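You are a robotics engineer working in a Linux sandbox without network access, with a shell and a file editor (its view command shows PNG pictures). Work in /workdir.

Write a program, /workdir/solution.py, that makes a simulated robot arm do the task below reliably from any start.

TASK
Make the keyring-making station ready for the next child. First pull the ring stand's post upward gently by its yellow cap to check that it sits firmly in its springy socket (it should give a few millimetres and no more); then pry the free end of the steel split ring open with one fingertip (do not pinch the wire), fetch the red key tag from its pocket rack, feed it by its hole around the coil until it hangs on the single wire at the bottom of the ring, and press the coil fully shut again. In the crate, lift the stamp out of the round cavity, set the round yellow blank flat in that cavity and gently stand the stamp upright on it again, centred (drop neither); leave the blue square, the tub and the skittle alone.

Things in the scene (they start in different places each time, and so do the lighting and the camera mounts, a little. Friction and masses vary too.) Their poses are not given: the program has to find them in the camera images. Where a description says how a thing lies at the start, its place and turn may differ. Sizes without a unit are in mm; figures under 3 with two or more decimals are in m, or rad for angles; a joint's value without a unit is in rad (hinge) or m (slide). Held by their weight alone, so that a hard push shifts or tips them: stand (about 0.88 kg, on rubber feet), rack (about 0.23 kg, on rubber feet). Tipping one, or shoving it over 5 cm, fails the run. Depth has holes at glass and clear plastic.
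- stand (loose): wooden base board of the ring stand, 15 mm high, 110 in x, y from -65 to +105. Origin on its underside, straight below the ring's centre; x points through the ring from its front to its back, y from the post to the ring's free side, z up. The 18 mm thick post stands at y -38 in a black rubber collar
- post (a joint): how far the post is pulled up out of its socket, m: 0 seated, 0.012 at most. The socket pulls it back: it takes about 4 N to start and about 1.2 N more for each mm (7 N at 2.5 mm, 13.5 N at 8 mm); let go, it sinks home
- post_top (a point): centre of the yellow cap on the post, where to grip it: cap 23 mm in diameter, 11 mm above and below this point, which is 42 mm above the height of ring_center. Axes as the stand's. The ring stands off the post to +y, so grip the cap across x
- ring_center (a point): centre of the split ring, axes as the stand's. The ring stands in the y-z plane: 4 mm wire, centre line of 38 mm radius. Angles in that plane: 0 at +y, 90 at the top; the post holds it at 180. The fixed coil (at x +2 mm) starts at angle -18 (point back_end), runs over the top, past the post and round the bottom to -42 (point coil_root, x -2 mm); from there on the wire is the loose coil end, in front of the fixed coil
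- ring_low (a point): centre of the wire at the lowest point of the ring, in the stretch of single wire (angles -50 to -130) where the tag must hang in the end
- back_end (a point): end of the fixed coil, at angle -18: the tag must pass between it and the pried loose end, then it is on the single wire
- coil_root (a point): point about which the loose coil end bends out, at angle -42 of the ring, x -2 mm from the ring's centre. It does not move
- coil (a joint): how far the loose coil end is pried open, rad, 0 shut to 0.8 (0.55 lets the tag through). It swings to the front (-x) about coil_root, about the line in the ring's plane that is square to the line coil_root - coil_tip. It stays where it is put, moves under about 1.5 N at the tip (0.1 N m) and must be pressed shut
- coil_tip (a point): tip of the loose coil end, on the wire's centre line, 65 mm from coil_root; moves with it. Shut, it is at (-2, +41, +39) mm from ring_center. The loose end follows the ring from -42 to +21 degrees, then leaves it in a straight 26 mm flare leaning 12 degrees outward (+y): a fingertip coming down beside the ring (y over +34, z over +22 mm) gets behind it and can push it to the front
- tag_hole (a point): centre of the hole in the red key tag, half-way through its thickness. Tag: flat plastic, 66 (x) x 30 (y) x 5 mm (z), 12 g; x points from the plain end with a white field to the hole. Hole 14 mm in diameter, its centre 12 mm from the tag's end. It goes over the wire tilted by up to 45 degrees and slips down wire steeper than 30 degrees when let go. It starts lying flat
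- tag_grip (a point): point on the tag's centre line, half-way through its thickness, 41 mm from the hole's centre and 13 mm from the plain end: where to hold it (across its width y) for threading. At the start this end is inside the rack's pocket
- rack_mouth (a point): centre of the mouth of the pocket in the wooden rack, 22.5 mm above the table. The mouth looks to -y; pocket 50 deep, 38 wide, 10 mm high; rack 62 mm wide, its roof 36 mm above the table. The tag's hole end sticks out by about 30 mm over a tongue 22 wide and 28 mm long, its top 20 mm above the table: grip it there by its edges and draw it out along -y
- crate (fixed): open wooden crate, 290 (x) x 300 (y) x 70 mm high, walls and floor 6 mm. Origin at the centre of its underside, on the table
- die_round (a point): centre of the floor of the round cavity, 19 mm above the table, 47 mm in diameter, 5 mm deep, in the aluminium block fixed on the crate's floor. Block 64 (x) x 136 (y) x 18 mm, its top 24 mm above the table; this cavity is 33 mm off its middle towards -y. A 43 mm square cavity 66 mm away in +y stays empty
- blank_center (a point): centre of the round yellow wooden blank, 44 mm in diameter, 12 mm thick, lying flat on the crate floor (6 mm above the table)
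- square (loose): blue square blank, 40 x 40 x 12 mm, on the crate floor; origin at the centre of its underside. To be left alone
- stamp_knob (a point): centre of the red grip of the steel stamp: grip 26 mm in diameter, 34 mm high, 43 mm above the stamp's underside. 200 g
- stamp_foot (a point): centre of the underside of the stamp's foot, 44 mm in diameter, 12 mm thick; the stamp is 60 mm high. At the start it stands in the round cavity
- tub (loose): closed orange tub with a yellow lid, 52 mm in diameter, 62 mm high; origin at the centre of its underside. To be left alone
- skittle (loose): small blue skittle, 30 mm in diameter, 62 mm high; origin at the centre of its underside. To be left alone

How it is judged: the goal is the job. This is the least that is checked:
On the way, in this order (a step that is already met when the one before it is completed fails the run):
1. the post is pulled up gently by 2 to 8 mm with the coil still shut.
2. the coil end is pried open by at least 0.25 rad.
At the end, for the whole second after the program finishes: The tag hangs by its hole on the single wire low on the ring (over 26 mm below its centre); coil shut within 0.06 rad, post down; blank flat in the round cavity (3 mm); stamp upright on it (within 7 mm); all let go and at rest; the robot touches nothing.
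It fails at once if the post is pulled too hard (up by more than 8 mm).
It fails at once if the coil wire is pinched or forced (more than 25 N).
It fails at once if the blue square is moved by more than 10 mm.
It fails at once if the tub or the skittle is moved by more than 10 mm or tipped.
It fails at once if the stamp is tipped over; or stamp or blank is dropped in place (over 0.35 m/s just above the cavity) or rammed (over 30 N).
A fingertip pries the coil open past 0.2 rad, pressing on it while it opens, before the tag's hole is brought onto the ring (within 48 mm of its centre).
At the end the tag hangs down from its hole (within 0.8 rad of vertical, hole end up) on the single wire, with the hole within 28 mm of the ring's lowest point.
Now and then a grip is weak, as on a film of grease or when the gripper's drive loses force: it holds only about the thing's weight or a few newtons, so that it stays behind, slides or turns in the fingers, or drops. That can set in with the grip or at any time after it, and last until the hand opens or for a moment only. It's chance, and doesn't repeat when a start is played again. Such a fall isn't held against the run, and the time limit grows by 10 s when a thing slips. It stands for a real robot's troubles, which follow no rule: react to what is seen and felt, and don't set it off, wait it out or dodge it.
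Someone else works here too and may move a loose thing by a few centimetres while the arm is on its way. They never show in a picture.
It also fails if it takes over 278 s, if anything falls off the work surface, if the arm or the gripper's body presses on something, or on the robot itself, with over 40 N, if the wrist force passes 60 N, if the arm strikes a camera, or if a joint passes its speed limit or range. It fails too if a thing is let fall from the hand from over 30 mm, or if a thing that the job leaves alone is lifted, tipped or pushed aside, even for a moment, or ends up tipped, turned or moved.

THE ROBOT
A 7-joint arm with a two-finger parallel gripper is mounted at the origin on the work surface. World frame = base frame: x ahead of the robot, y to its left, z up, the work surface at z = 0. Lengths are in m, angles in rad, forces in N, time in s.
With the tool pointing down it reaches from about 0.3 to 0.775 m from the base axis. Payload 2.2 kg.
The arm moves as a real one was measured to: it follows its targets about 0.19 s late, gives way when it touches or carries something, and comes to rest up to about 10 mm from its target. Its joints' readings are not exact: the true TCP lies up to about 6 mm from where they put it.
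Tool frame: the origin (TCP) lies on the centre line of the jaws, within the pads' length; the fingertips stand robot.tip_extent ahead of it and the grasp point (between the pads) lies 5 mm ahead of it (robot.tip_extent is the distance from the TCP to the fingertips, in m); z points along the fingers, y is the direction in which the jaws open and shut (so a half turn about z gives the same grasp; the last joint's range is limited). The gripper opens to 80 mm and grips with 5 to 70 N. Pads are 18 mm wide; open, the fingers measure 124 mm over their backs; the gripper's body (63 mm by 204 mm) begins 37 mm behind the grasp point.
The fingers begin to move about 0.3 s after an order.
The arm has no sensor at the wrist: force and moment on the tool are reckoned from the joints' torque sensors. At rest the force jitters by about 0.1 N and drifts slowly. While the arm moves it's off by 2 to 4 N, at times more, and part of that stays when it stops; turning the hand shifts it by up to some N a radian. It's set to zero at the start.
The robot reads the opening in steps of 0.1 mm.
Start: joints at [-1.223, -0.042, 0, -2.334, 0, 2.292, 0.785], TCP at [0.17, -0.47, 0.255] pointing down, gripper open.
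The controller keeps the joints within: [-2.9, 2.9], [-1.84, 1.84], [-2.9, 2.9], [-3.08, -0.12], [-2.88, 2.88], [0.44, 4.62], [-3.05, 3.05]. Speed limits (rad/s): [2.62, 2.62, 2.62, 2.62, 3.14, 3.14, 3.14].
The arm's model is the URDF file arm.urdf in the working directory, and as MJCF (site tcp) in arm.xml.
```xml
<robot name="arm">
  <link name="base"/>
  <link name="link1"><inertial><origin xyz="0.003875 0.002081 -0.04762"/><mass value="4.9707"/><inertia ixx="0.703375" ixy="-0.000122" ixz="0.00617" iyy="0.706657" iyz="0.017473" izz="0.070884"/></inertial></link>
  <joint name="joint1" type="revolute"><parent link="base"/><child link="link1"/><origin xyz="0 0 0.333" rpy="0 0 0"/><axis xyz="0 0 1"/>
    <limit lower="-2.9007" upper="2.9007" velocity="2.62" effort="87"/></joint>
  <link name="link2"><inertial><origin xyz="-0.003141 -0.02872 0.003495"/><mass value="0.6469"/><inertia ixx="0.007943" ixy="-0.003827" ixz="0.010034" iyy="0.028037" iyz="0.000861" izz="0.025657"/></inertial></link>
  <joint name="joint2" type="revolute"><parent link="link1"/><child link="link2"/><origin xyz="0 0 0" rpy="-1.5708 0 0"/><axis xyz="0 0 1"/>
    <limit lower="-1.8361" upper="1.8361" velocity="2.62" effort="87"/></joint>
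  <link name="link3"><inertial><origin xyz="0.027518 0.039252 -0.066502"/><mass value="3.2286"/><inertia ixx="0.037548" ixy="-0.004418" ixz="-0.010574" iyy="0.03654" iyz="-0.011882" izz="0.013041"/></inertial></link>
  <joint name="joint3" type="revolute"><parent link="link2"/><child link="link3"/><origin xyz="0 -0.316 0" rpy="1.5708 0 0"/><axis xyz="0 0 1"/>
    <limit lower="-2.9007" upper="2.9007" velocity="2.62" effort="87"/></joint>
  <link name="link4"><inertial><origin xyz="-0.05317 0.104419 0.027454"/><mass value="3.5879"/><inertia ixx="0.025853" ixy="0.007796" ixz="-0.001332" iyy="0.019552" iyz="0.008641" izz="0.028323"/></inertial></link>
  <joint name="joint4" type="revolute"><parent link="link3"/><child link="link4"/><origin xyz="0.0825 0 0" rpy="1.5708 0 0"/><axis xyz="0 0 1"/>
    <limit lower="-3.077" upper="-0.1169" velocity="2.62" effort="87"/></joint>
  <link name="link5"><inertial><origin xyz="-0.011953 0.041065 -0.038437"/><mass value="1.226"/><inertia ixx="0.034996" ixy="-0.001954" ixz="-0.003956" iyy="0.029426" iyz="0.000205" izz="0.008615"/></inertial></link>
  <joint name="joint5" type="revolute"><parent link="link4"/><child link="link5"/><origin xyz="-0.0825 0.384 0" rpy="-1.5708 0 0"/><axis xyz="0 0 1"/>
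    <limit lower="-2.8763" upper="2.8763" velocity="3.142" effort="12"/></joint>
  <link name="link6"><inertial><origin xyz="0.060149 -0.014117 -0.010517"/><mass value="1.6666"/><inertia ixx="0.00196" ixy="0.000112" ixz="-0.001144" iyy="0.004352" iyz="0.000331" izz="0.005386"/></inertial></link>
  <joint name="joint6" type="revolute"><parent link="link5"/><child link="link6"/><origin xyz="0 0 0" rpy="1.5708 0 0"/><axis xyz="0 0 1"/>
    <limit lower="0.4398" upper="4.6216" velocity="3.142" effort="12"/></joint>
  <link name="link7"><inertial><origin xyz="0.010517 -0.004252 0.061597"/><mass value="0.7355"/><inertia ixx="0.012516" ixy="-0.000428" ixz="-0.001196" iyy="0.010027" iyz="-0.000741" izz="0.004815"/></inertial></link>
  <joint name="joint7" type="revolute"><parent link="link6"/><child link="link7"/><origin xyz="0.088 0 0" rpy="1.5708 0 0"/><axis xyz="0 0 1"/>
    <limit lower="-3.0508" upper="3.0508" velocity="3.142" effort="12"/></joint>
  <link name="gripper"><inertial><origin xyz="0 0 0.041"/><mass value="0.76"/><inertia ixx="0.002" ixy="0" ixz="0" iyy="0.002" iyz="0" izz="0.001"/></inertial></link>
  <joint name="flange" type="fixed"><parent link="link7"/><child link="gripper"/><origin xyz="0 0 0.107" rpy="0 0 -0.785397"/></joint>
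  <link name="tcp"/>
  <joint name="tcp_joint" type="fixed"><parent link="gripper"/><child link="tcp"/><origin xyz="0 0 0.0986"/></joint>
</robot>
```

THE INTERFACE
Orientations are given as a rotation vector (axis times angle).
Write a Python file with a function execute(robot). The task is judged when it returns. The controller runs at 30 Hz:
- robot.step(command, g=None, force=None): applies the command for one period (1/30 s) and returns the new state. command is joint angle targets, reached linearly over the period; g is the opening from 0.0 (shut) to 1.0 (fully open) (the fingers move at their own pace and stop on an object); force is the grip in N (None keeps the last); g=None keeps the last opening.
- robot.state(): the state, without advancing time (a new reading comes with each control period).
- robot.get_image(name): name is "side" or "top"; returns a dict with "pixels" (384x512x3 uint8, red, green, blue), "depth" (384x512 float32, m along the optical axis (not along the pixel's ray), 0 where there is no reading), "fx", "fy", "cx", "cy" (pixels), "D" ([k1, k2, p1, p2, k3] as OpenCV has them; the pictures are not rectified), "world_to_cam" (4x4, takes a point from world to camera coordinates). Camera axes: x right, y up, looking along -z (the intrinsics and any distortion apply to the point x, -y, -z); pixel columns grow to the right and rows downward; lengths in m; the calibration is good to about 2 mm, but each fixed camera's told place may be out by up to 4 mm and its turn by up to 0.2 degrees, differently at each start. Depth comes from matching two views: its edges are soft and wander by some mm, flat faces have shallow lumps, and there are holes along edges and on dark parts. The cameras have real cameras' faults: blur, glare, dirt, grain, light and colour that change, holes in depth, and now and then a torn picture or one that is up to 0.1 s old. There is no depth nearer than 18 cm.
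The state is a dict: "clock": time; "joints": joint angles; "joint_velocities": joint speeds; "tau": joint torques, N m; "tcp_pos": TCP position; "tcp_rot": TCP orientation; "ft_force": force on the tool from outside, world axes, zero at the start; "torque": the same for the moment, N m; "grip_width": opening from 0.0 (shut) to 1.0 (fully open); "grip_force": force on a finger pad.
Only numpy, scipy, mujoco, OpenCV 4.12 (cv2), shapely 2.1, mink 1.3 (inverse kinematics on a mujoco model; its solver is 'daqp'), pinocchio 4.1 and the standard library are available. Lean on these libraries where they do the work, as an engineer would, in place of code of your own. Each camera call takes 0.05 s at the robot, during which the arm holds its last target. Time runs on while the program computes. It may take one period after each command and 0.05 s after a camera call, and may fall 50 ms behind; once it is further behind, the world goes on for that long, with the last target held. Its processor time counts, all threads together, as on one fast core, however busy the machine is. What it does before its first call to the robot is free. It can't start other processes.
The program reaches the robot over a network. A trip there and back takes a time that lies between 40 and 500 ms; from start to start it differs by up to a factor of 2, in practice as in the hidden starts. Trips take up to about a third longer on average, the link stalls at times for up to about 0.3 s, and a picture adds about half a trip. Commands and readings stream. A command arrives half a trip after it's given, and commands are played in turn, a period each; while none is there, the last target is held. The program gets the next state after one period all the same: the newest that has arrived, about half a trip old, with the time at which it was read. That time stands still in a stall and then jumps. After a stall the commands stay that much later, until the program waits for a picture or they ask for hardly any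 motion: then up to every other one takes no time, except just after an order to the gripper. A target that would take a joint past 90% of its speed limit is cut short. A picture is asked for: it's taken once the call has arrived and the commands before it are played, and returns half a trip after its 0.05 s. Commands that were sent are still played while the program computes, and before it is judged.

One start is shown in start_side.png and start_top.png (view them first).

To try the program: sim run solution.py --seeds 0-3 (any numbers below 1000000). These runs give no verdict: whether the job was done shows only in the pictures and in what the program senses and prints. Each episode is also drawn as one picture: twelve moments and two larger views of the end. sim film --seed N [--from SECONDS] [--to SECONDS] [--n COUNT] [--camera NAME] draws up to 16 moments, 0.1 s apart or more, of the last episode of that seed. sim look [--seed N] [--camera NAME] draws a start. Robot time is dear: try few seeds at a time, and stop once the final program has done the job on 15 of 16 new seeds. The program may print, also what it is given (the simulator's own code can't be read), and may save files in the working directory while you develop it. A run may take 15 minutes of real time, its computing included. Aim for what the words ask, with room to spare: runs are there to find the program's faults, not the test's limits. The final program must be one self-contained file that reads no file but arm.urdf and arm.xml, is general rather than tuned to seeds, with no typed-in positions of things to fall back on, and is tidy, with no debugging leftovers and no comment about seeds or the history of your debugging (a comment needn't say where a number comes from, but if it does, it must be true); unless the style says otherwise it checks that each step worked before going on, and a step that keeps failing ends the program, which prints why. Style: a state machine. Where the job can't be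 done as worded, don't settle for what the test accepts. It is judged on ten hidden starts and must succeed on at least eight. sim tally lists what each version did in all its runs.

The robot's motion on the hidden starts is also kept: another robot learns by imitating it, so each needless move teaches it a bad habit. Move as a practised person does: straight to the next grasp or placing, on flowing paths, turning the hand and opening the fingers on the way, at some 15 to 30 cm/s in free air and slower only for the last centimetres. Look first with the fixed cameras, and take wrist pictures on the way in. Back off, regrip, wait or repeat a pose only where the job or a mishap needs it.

View /workdir/start_side.png

View /workdir/start_top.png

```bash
cd /workdir; ls -la; cat arm.xml; sim --help; sim run --help; sim film --help; sim look --help; nproc; python -V
```

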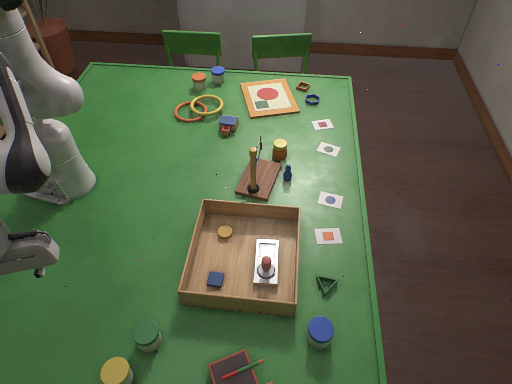

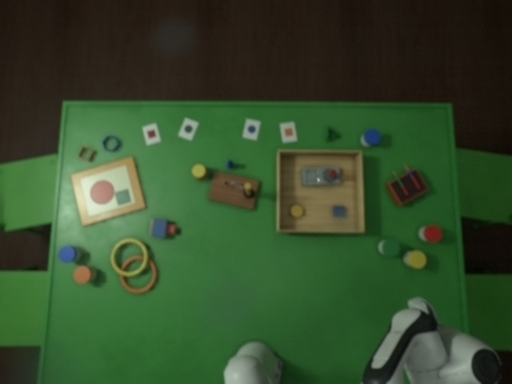

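```text
total 492
drwxr-xr-x  3 agent agent   4096 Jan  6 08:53 .
drwxr-xr-x 23 root  root    4096 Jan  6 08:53 ..
-rw-r--r--  1 agent agent   3568 Jan  1  1970 arm.urdf
-rw-r--r--  1 agent agent   2538 Jan  1  1970 arm.xml
drwxr-xr-x  2 agent agent   4096 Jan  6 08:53 pics
-rw-r--r--  1 agent agent 285897 Jan  1  1970 start_side.png
-rw-r--r--  1 agent agent 195822 Jan  1  1970 start_top.png
<mujoco model="arm">
  <compiler angle="radian" eulerseq="XYZ"/>
  <worldbody>
    <body name="link1" pos="0 0 0.333" euler="0 0 0">
      <joint name="joint1" axis="0 0 1" range="-2.9007 2.9007" armature="0.175"/>
      <inertial pos="0.003875 0.002081 -0.04762" mass="4.9707" fullinertia="0.703375 0.706657 0.070884 -0.000122 0.00617 0.017473"/>
      <body name="link2" pos="0 0 0" euler="-1.5708 0 0">
        <joint name="joint2" axis="0 0 1" range="-1.8361 1.8361" armature="0.14"/>
        <inertial pos="-0.003141 -0.02872 0.003495" mass="0.6469" fullinertia="0.007943 0.028037 0.025657 -0.003827 0.010034 0.000861"/>
        <body name="link3" pos="0 -0.316 0" euler="1.5708 0 0">
          <joint name="joint3" axis="0 0 1" range="-2.9007 2.9007" armature="0.111"/>
          <inertial pos="0.027518 0.039252 -0.066502" mass="3.2286" fullinertia="0.037548 0.03654 0.013041 -0.004418 -0.010574 -0.011882"/>
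          <body name="link4" pos="0.0825 0 0" euler="1.5708 0 0">
            <joint name="joint4" axis="0 0 1" range="-3.077 -0.1169" armature="0.136"/>
            <inertial pos="-0.05317 0.104419 0.027454" mass="3.5879" fullinertia="0.025853 0.019552 0.028323 0.007796 -0.001332 0.008641"/>
            <body name="link5" pos="-0.0825 0.384 0" euler="-1.5708 0 0">
              <joint name="joint5" axis="0 0 1" range="-2.8763 2.8763" armature="0.0451"/>
              <inertial pos="-0.011953 0.041065 -0.038437" mass="1.226" fullinertia="0.034996 0.029426 0.008615 -0.001954 -0.003956 0.000205"/>
              <body name="link6" pos="0 0 0" euler="1.5708 0 0">
                <joint name="joint6" axis="0 0 1" range="0.4398 4.6216" armature="0.0313"/>
                <inertial pos="0.060149 -0.014117 -0.010517" mass="1.6666" fullinertia="0.00196 0.004352 0.005386 0.000112 -0.001144 0.000331"/>
                <body name="link7" pos="0.088 0 0" euler="1.5708 0 0">
                  <joint name="joint7" axis="0 0 1" range="-3.0508 3.0508" armature="0.0281"/>
                  <inertial pos="0.010517 -0.004252 0.061597" mass="0.7355" fullinertia="0.012516 0.010027 0.004815 -0.000428 -0.001196 -0.000741"/>
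                  <body name="gripper" pos="0 0 0.107" euler="0 0 -0.785397">
                    <inertial pos="0 0 0.041" mass="0.76" diaginertia="0.002 0.002 0.001"/>
                    <site name="tcp" pos="0 0 0.0986"/>
                  </body>
                </body>
              </body>
            </body>
          </body>
        </body>
      </body>
    </body>
  </worldbody>
</mujoco>usage: sim [-h] {run,look,film,tally} ...

positional arguments:
  {run,look,film,tally}

options:
  -h, --help            show this help message and exit
usage: sim run [-h] [--seeds SEEDS] [--film] program

positional arguments:
  program

options:
  -h, --help     show this help message and exit
  --seeds SEEDS
  --film
usage: sim film [-h] [--seed SEED] [--from START] [--to STOP] [--n N]
                [--camera CAMERA]

options:
  -h, --help       show this help message and exit
  --seed SEED
  --from START
  --to STOP
  --n N
  --camera CAMERA
usage: sim look [-h] [--seed SEED] [--camera CAMERA]

options:
  -h, --help       show this help message and exit
  --seed SEED
  --camera CAMERA
4
Python 3.13.15
```

```bash
cd /workdir; mkdir -p dev data; cat > dev/cap.py <<'E'
import numpy as np, pickle, time, os
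def execute(robot):
    s=robot.state(); print(s); print(robot.tip_extent, [a for a in dir(robot) if not a.startswith('_')])
    out=[]
    for i in range(6):
        for n in ('side','top'):
            im=robot.get_image(n); im['name']=n; out.append(im)
            print(n, robot.state()['clock'])
    for n in ('side','top'):
        im=[o for o in out if o['name']==n][0]
        print({k:v for k,v in im.items() if k not in('pixels','depth')})
    k=len([f for f in os.listdir('/workdir/data') if f.startswith('cap')])
    pickle.dump(out,open(f'/workdir/data/cap{k}.pkl','wb'))
E
sim run dev/cap.py --seeds 0; ls pics data; sim tally
```

```text
seed 0: ran (6.06 s)
  peaks (forces smoothed over 0.04 s; joint_speed as a share of its limit): {'wrist_N': 0.04, 'joint_speed': 0.0}
  printed:
    {'clock': 0.0, 'joints': array([-1.22309312e+00, -4.27953848e-02,  2.39239982e-04, -2.33366133e+00,
           -1.41295831e-07,  2.29256848e+00,  7.85416199e-01]), 'joint_velocities': array([-0.00168724, -0.00080274, -0.00153483,  0.00032381,  0.00084454,
            0.00281223,  0.00032205]), 'tau': array([-2.61692865e-02, -2.64196295e+01, -5.37149789e-02,  2.05543330e+01,
            4.71672584e-01,  2.20439624e+00, -2.40644388e-03]), 'tcp_pos': array([ 0.17059532, -0.47035288,  0.25558671]), 'tcp_rot': array([ 2.57160428e+00, -1.80284727e+00,  2.17982432e-03]), 'ft_force': array([0., 0., 0.]), 'torque': array([-0.00408023, -0.00263925, -0.00613732]), 'grip_force': 0.0, 'grip_width': 1.0003478260869565}
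    0.0136 ['MotionError', 'get_image', 'state', 'step', 'tip_extent']
    side 0.2833
    top 0.6833
    side 1.0917
    top 1.4833
    side 1.875
    top 2.2667
    side 2.6583
    top 3.0667
    side 3.4583
    top 3.85
    side 4.25
    top 4.6417
    {'fx': 391.672, 'fy': 391.672, 'cx': 253.02800000000002, 'cy': 173.652, 'D': array([0., 0., 0., 0., 0.]), 'world_to_cam': array([[ 0.99402111,  0.10892022,  0.00764324, -0.58723871],
           [-0.08177441,  0.69624205,  0.71313389, -0.04658089],
           [ 0.07235316, -0.70949517,  0.70098618, -1.26019098],
           [ 0.        ,  0.        ,  0.        ,  1.        ]]), 'name': 'side'}
    {'fx': 351.616, 'fy': 351.616, 'cx': 255.5, 'cy': 191.5, 'D': array([-0.05,  0.06,  0.  ,  0.  ,  0.  ]), 'world_to_cam': array([[-0.00590219, -0.99998053,  0.0020259 ,  0.00981721],
           [ 0.9899464 , -0.00555663,  0.14133381, -0.59792419],
           [-0.1413198 ,  0.00283971,  0.98995992, -1.18117003],
           [ 0.        ,  0.        ,  0.        ,  1.        ]]), 'name': 'top'}
1 run
data:
cap0.pkl

pics:
version 1, dev/cap.py: 1 runs, on seeds 0; peak wrist force 0 N, highest fall 0 mm, largest shift of a thing to be left alone 0 mm
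The program as it stands hasn't run.
```

```bash
cd /workdir; sim run dev/cap.py --seeds 1-5 | grep -A5 -E "fx|^seed" | grep -vE "^--|clock|e-0" | cut -c1-200; ls pics data; cat > dev/v.py <<'E'
import pickle,cv2,numpy as np,sys
rows=[]
for k in range(6):
    o=pickle.load(open(f'data/cap{k}.pkl','rb'))
    rows.append(np.hstack([o[0]['pixels'],o[1]['pixels']]))
im=np.vstack([np.hstack(rows[i:i+2]) for i in (0,2,4)])
cv2.imwrite('dev/all.png',im[...,::-1])
E
python dev/v.py
```

View /workdir/dev/all.png

```text
seed 1: ran (6.22 s)
  peaks (forces smoothed over 0.04 s; joint_speed as a share of its limit): {'wrist_N': 0.04, 'joint_speed': 0.0}
  printed:
    {'fx': 391.672, 'fy': 391.672, 'cx': 253.02800000000002, 'cy': 173.652, 'D': array([0., 0., 0., 0., 0.]), 'world_to_cam': array([[ 0.9962114 ,  0.08473166, -0.01958059, -0.58339541],
           [-0.0462963 ,  0.70732179,  0.70537404, -0.07470995],
           [ 0.07361729, -0.70179515,  0.70856479, -1.26168568],
           [ 0.        ,  0.        ,  0.        ,  1.        ]]), 'name': 'side'}
            -1.20052095e+00],
seed 2: ran (5.25 s)
  peaks (forces smoothed over 0.04 s; joint_speed as a share of its limit): {'wrist_N': 0.04, 'joint_speed': 0.0}
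  printed:
    {'fx': 391.672, 'fy': 391.672, 'cx': 253.02800000000002, 'cy': 173.652, 'D': array([0., 0., 0., 0., 0.]), 'world_to_cam': array([[ 0.99519172,  0.09741907,  0.01014708, -0.59679921],
           [-0.07788395,  0.72426945,  0.68510427, -0.03824807],
           [ 0.059393  , -0.68260039,  0.72837434, -1.26913382],
           [ 0.        ,  0.        ,  0.        ,  1.        ]]), 'name': 'side'}
    {'fx': 351.616, 'fy': 351.616, 'cx': 255.5, 'cy': 191.5, 'D': array([-0.05,  0.06,  0.  ,  0.  ,  0.  ]), 'world_to_cam': array([[ 0.01480214, -0.99951258,  0.02748647, -0.00382205],
           [ 0.98937099,  0.01861789,  0.1442166 , -0.60045855],
           [-0.14465804,  0.02505961,  0.98916433, -1.20588573],
           [ 0.        ,  0.        ,  0.        ,  1.        ]]), 'name': 'top'}
seed 3: ran (6.33 s)
  peaks (forces smoothed over 0.04 s; joint_speed as a share of its limit): {'wrist_N': 0.04, 'joint_speed': 0.0}
  printed:
    {'fx': 391.672, 'fy': 391.672, 'cx': 253.02800000000002, 'cy': 173.652, 'D': array([0., 0., 0., 0., 0.]), 'world_to_cam': array([[ 0.99456358,  0.10391143,  0.00675964, -0.57276433],
           [-0.07837451,  0.70424096,  0.70562179, -0.05243619],
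           [ 0.06856175, -0.70231552,  0.70855642, -1.24191051],
           [ 0.        ,  0.        ,  0.        ,  1.        ]]), 'name': 'side'}
    {'fx': 351.616, 'fy': 351.616, 'cx': 255.5, 'cy': 191.5, 'D': array([-0.05,  0.06,  0.  ,  0.  ,  0.  ]), 'world_to_cam': array([[ 0.02320822, -0.99969358, -0.00860997,  0.02162901],
           [ 0.99305274,  0.02205857,  0.11558409, -0.57844817],
           [-0.11535875, -0.01123265,  0.99326038, -1.22204302],
           [ 0.        ,  0.        ,  0.        ,  1.        ]]), 'name': 'top'}
seed 4: ran (5.21 s)
  peaks (forces smoothed over 0.04 s; joint_speed as a share of its limit): {'wrist_N': 0.04, 'joint_speed': 0.0}
  printed:
    {'fx': 391.672, 'fy': 391.672, 'cx': 253.02800000000002, 'cy': 173.652, 'D': array([0., 0., 0., 0., 0.]), 'world_to_cam': array([[ 0.98802628,  0.15427413,  0.00188715, -0.55500427],
           [-0.11004975,  0.69611947,  0.70944115, -0.03466503],
           [ 0.10813473, -0.70115418,  0.70476216, -1.31123397],
           [ 0.        ,  0.        ,  0.        ,  1.        ]]), 'name': 'side'}
    {'fx': 351.616, 'fy': 351.616, 'cx': 255.5, 'cy': 191.5, 'D': array([-0.05,  0.06,  0.  ,  0.  ,  0.  ]), 'world_to_cam': array([[ 0.01323126, -0.99981892, -0.01367679,  0.01893497],
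           [ 0.98825976,  0.01099375,  0.15238693, -0.60107889],
           [-0.15220897, -0.01553249,  0.98822627, -1.20301684],
           [ 0.        ,  0.        ,  0.        ,  1.        ]]), 'name': 'top'}
seed 5: ran (4.31 s)
  peaks (forces smoothed over 0.04 s; joint_speed as a share of its limit): {'wrist_N': 0.04, 'joint_speed': 0.0}
  printed:
    {'fx': 391.672, 'fy': 391.672, 'cx': 253.02800000000002, 'cy': 173.652, 'D': array([0., 0., 0., 0., 0.]), 'world_to_cam': array([[ 0.99678237,  0.07817518, -0.01770732, -0.57452139],
           [-0.04234339,  0.70112807,  0.71177698, -0.08977394],
           [ 0.06805839, -0.70873696,  0.7021823 , -1.2615966 ],
           [ 0.        ,  0.        ,  0.        ,  1.        ]]), 'name': 'side'}
    {'fx': 351.616, 'fy': 351.616, 'cx': 255.5, 'cy': 191.5, 'D': array([-0.05,  0.06,  0.  ,  0.  ,  0.  ]), 'world_to_cam': array([[-0.01477519, -0.99974845,  0.01687395,  0.01695119],
           [ 0.99053927, -0.01233228,  0.13667434, -0.58784532],
           [-0.13643187,  0.0187337 ,  0.99047231, -1.19916151],
           [ 0.        ,  0.        ,  0.        ,  1.        ]]), 'name': 'top'}
5 run
data:
cap0.pkl
cap1.pkl
cap2.pkl
cap3.pkl
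cap4.pkl
cap5.pkl

pics:
```

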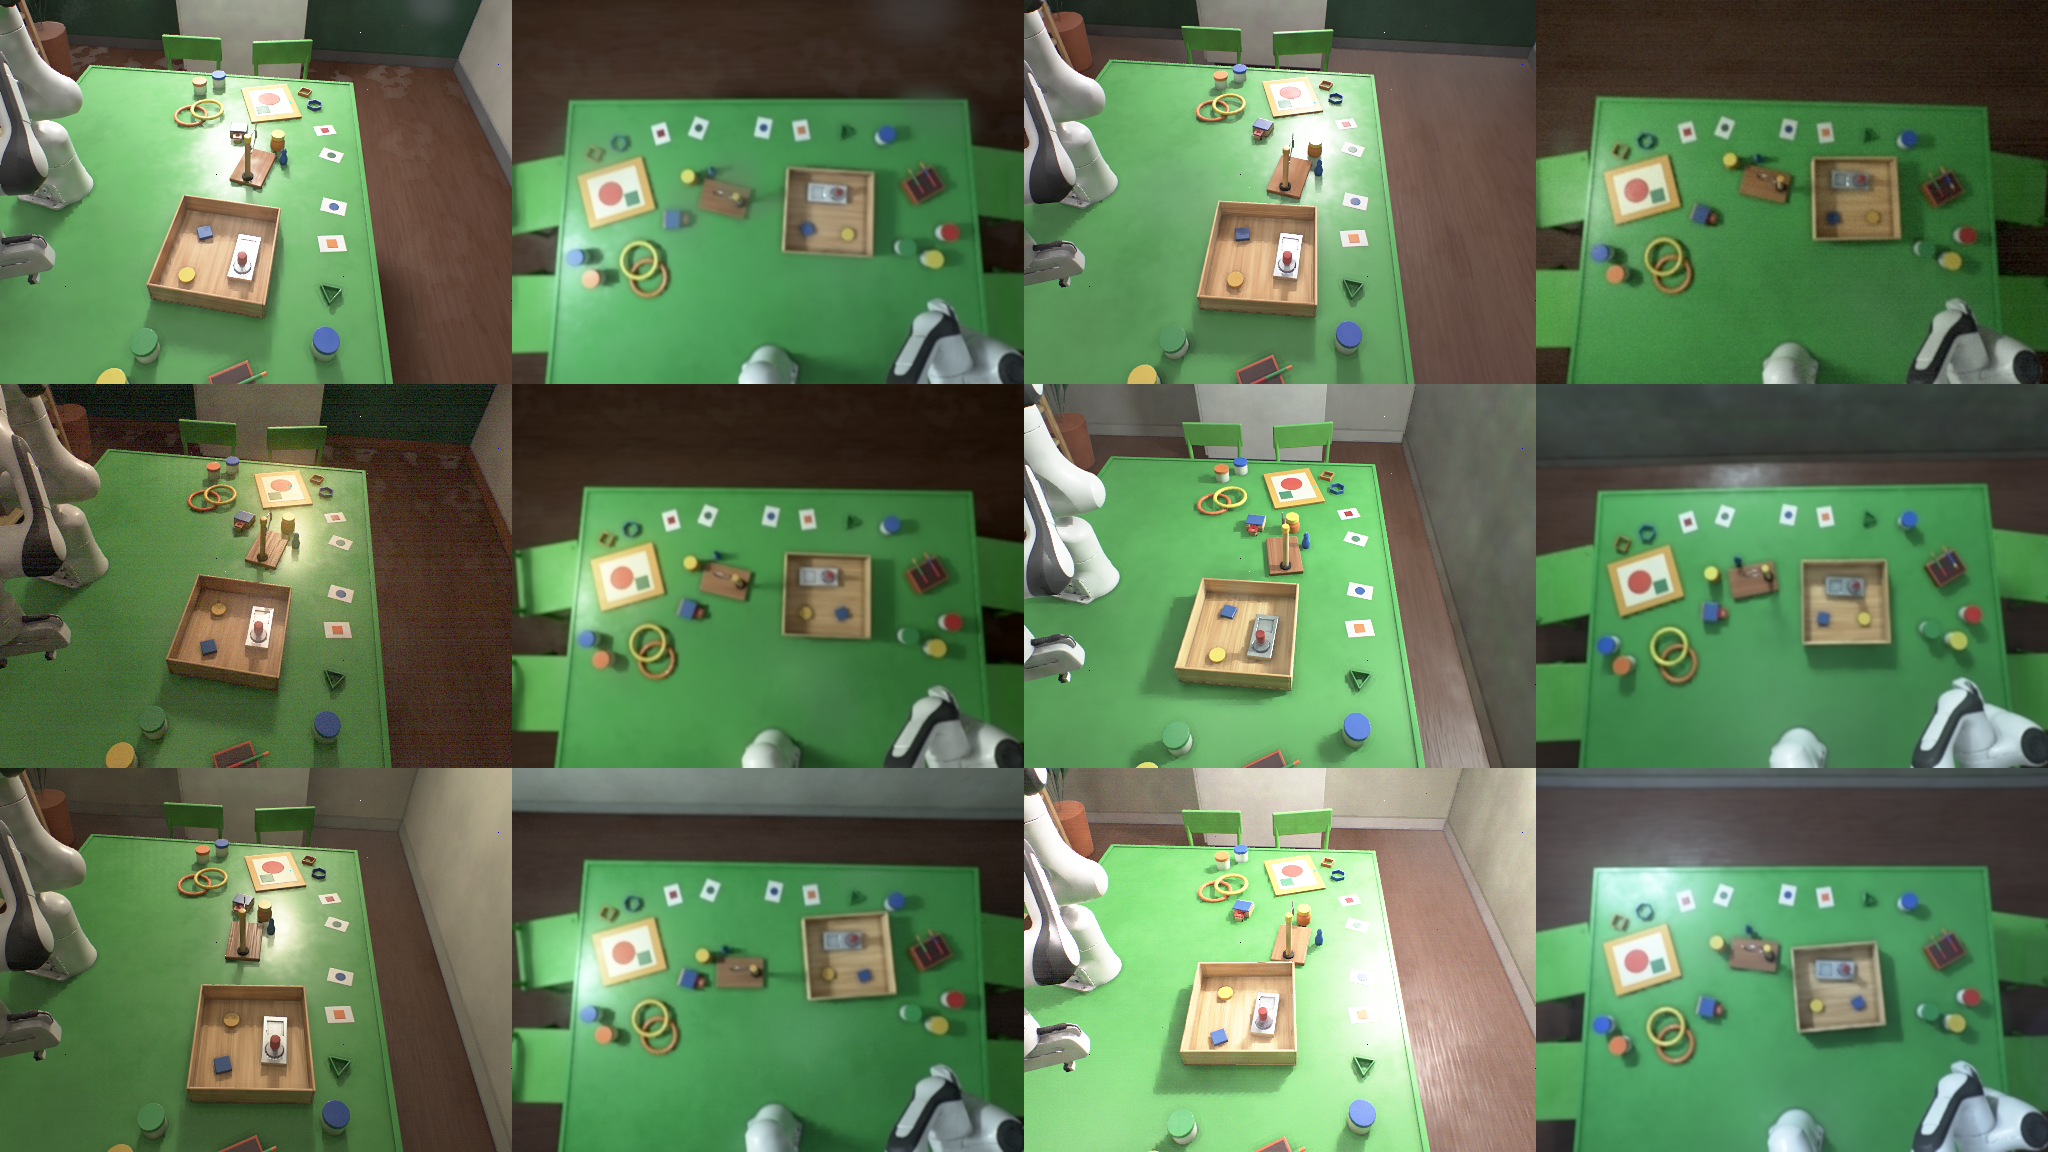

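```bash
cd /workdir; sim look --seed 0; sim look --seed 0 --camera foo; sim film --seed 0 --n 2; sim film --seed 0 --camera foo; ls pics; cat > dev/v.py <<'E'
import pickle,cv2,numpy as np,sys
def proj(im,P):
    P=np.atleast_2d(P); c=P@im['world_to_cam'][:3,:3].T+im['world_to_cam'][:3,3]
    c=c*[1,-1,-1]
    K=np.array([[im['fx'],0,im['cx']],[0,im['fy'],im['cy']],[0,0,1]])
    return cv2.projectPoints(c,np.zeros(3),np.zeros(3),K,im['D'])[0][:,0]
rows=[]
for k in range(3):
    o=pickle.load(open(f'data/cap{k}.pkl','rb'))
    r=[]
    for j in (0,1):
        u,v=proj(o[j],[0.56,0.16,0.05])[0].astype(int)
        px=np.mean([a['pixels'] for a in o[j::2]],0).astype(np.uint8)
        c=px[v-50:v+50,u-50:u+50]
        d=o[j]['depth'][v-50:v+50,u-50:u+50]
        m=np.median(d[d>0])
        dd=cv2.applyColorMap(np.clip((d-m+0.2)/0.35*255,0,255).astype(np.uint8),cv2.COLORMAP_TURBO); dd[d==0]=0
        r+= [cv2.resize(c[...,::-1],None,fx=5,fy=5,interpolation=cv2.INTER_CUBIC),cv2.resize(dd,None,fx=5,fy=5,interpolation=cv2.INTER_NEAREST)]
    rows.append(np.hstack(r))
cv2.imwrite('dev/all.png',np.vstack(rows))
E
python dev/v.py
```

View /workdir/dev/all.png

```text
picture: /workdir/pics/look_1.png
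picture: /workdir/pics/part_0_0.png
look_1.png
part_0_0.png
refused: cameras: side, top
refused: cameras: side, top
```

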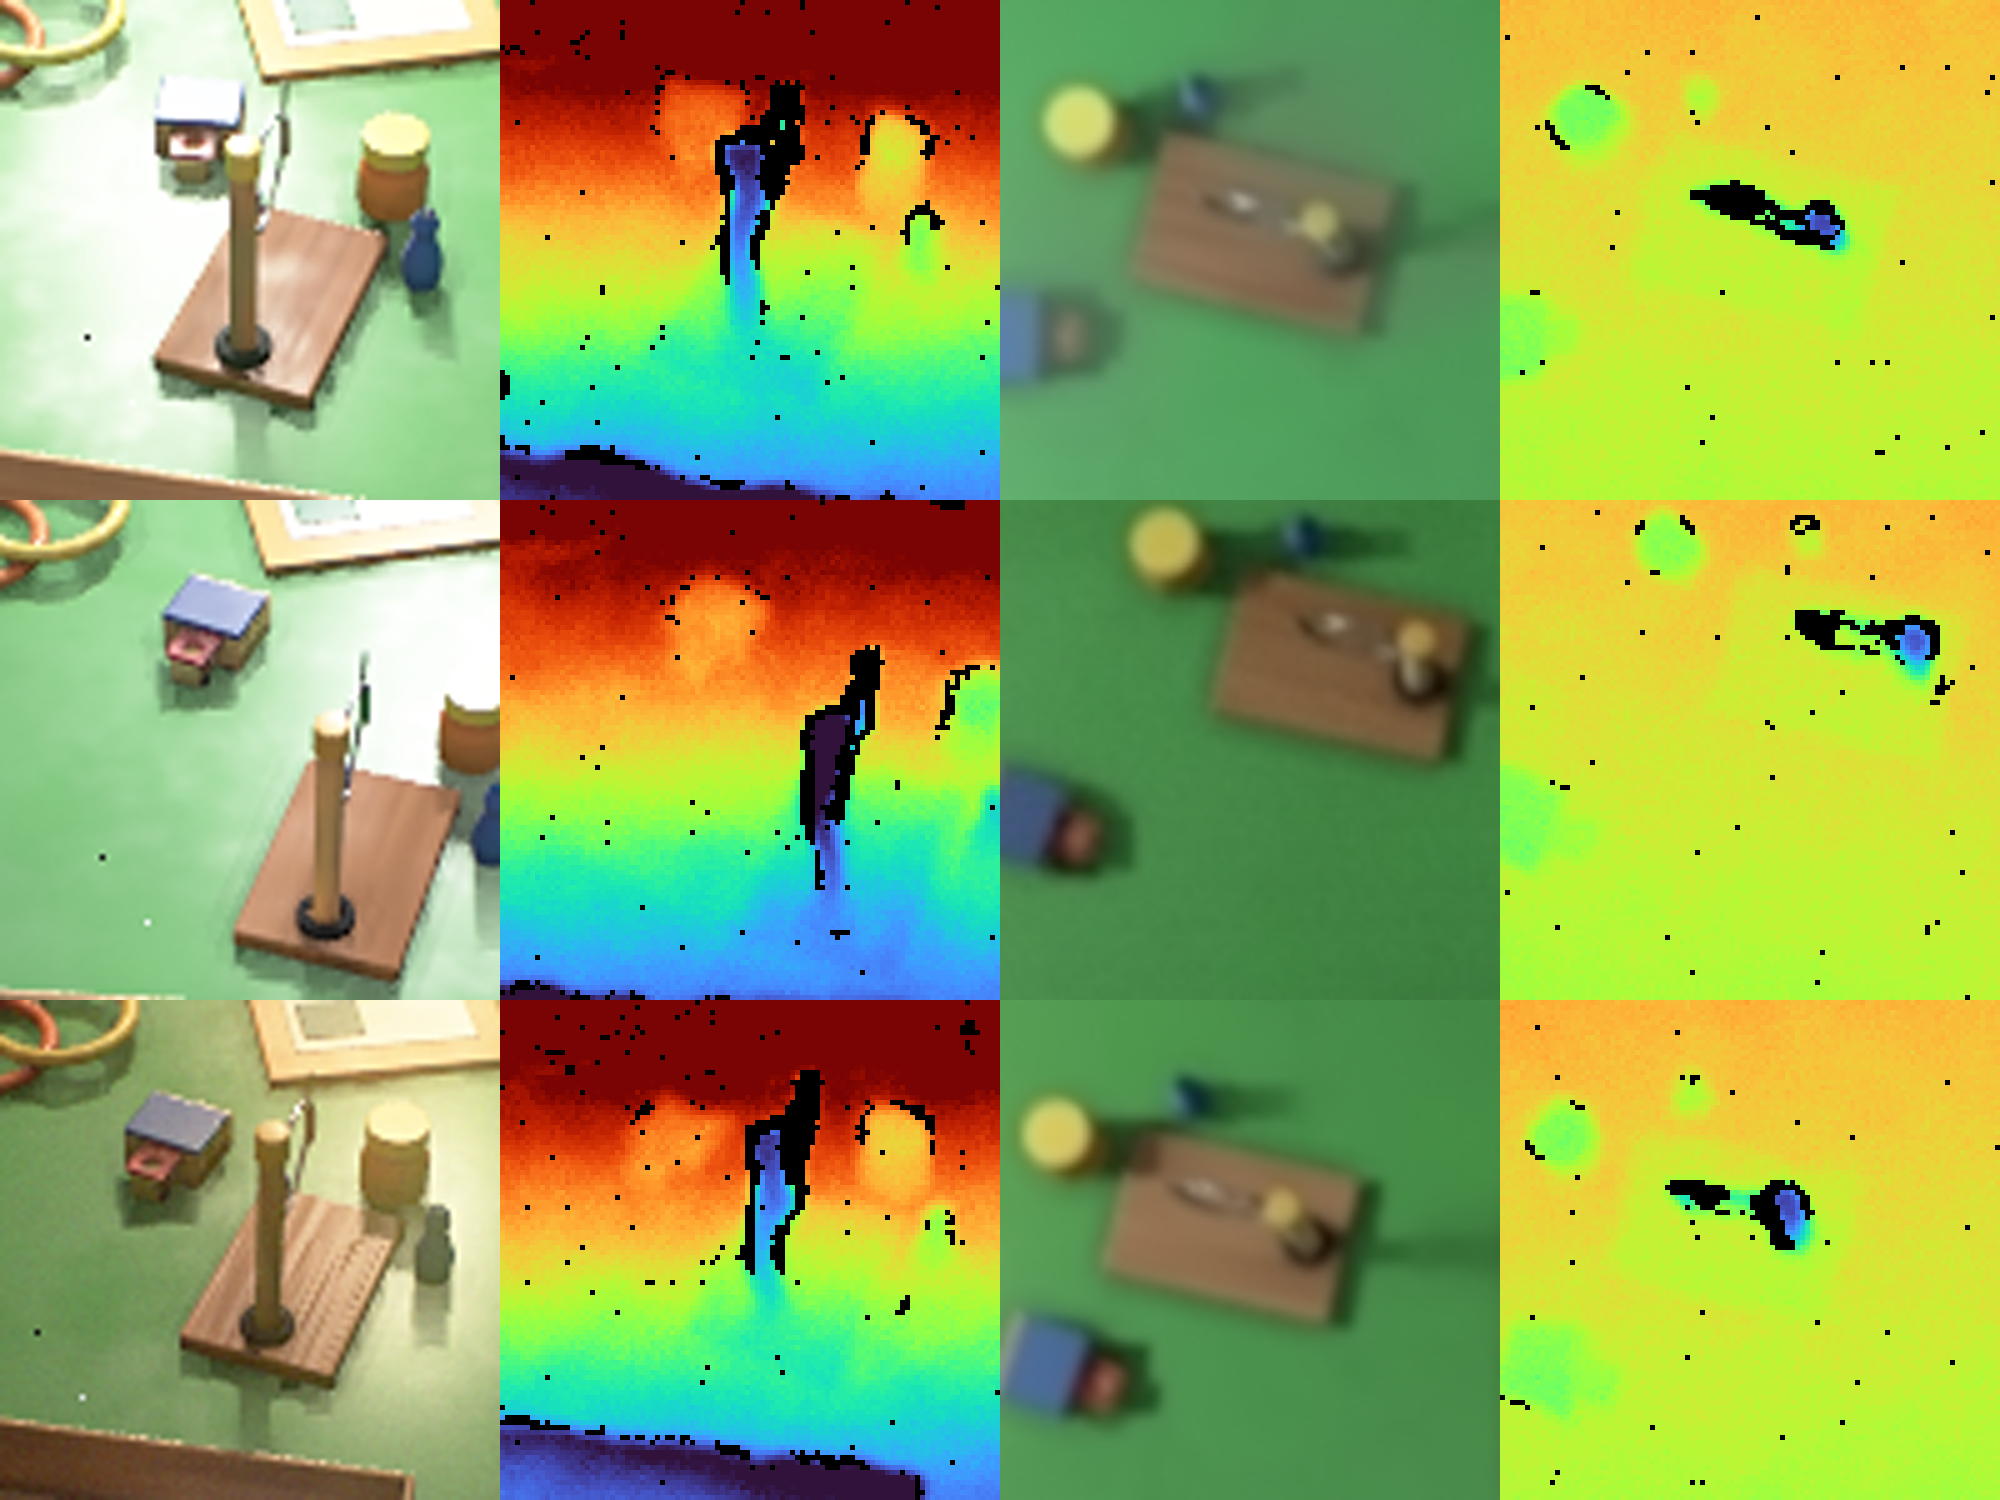

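View /workdir/pics/look_1.png

View /workdir/pics/part_0_0.png

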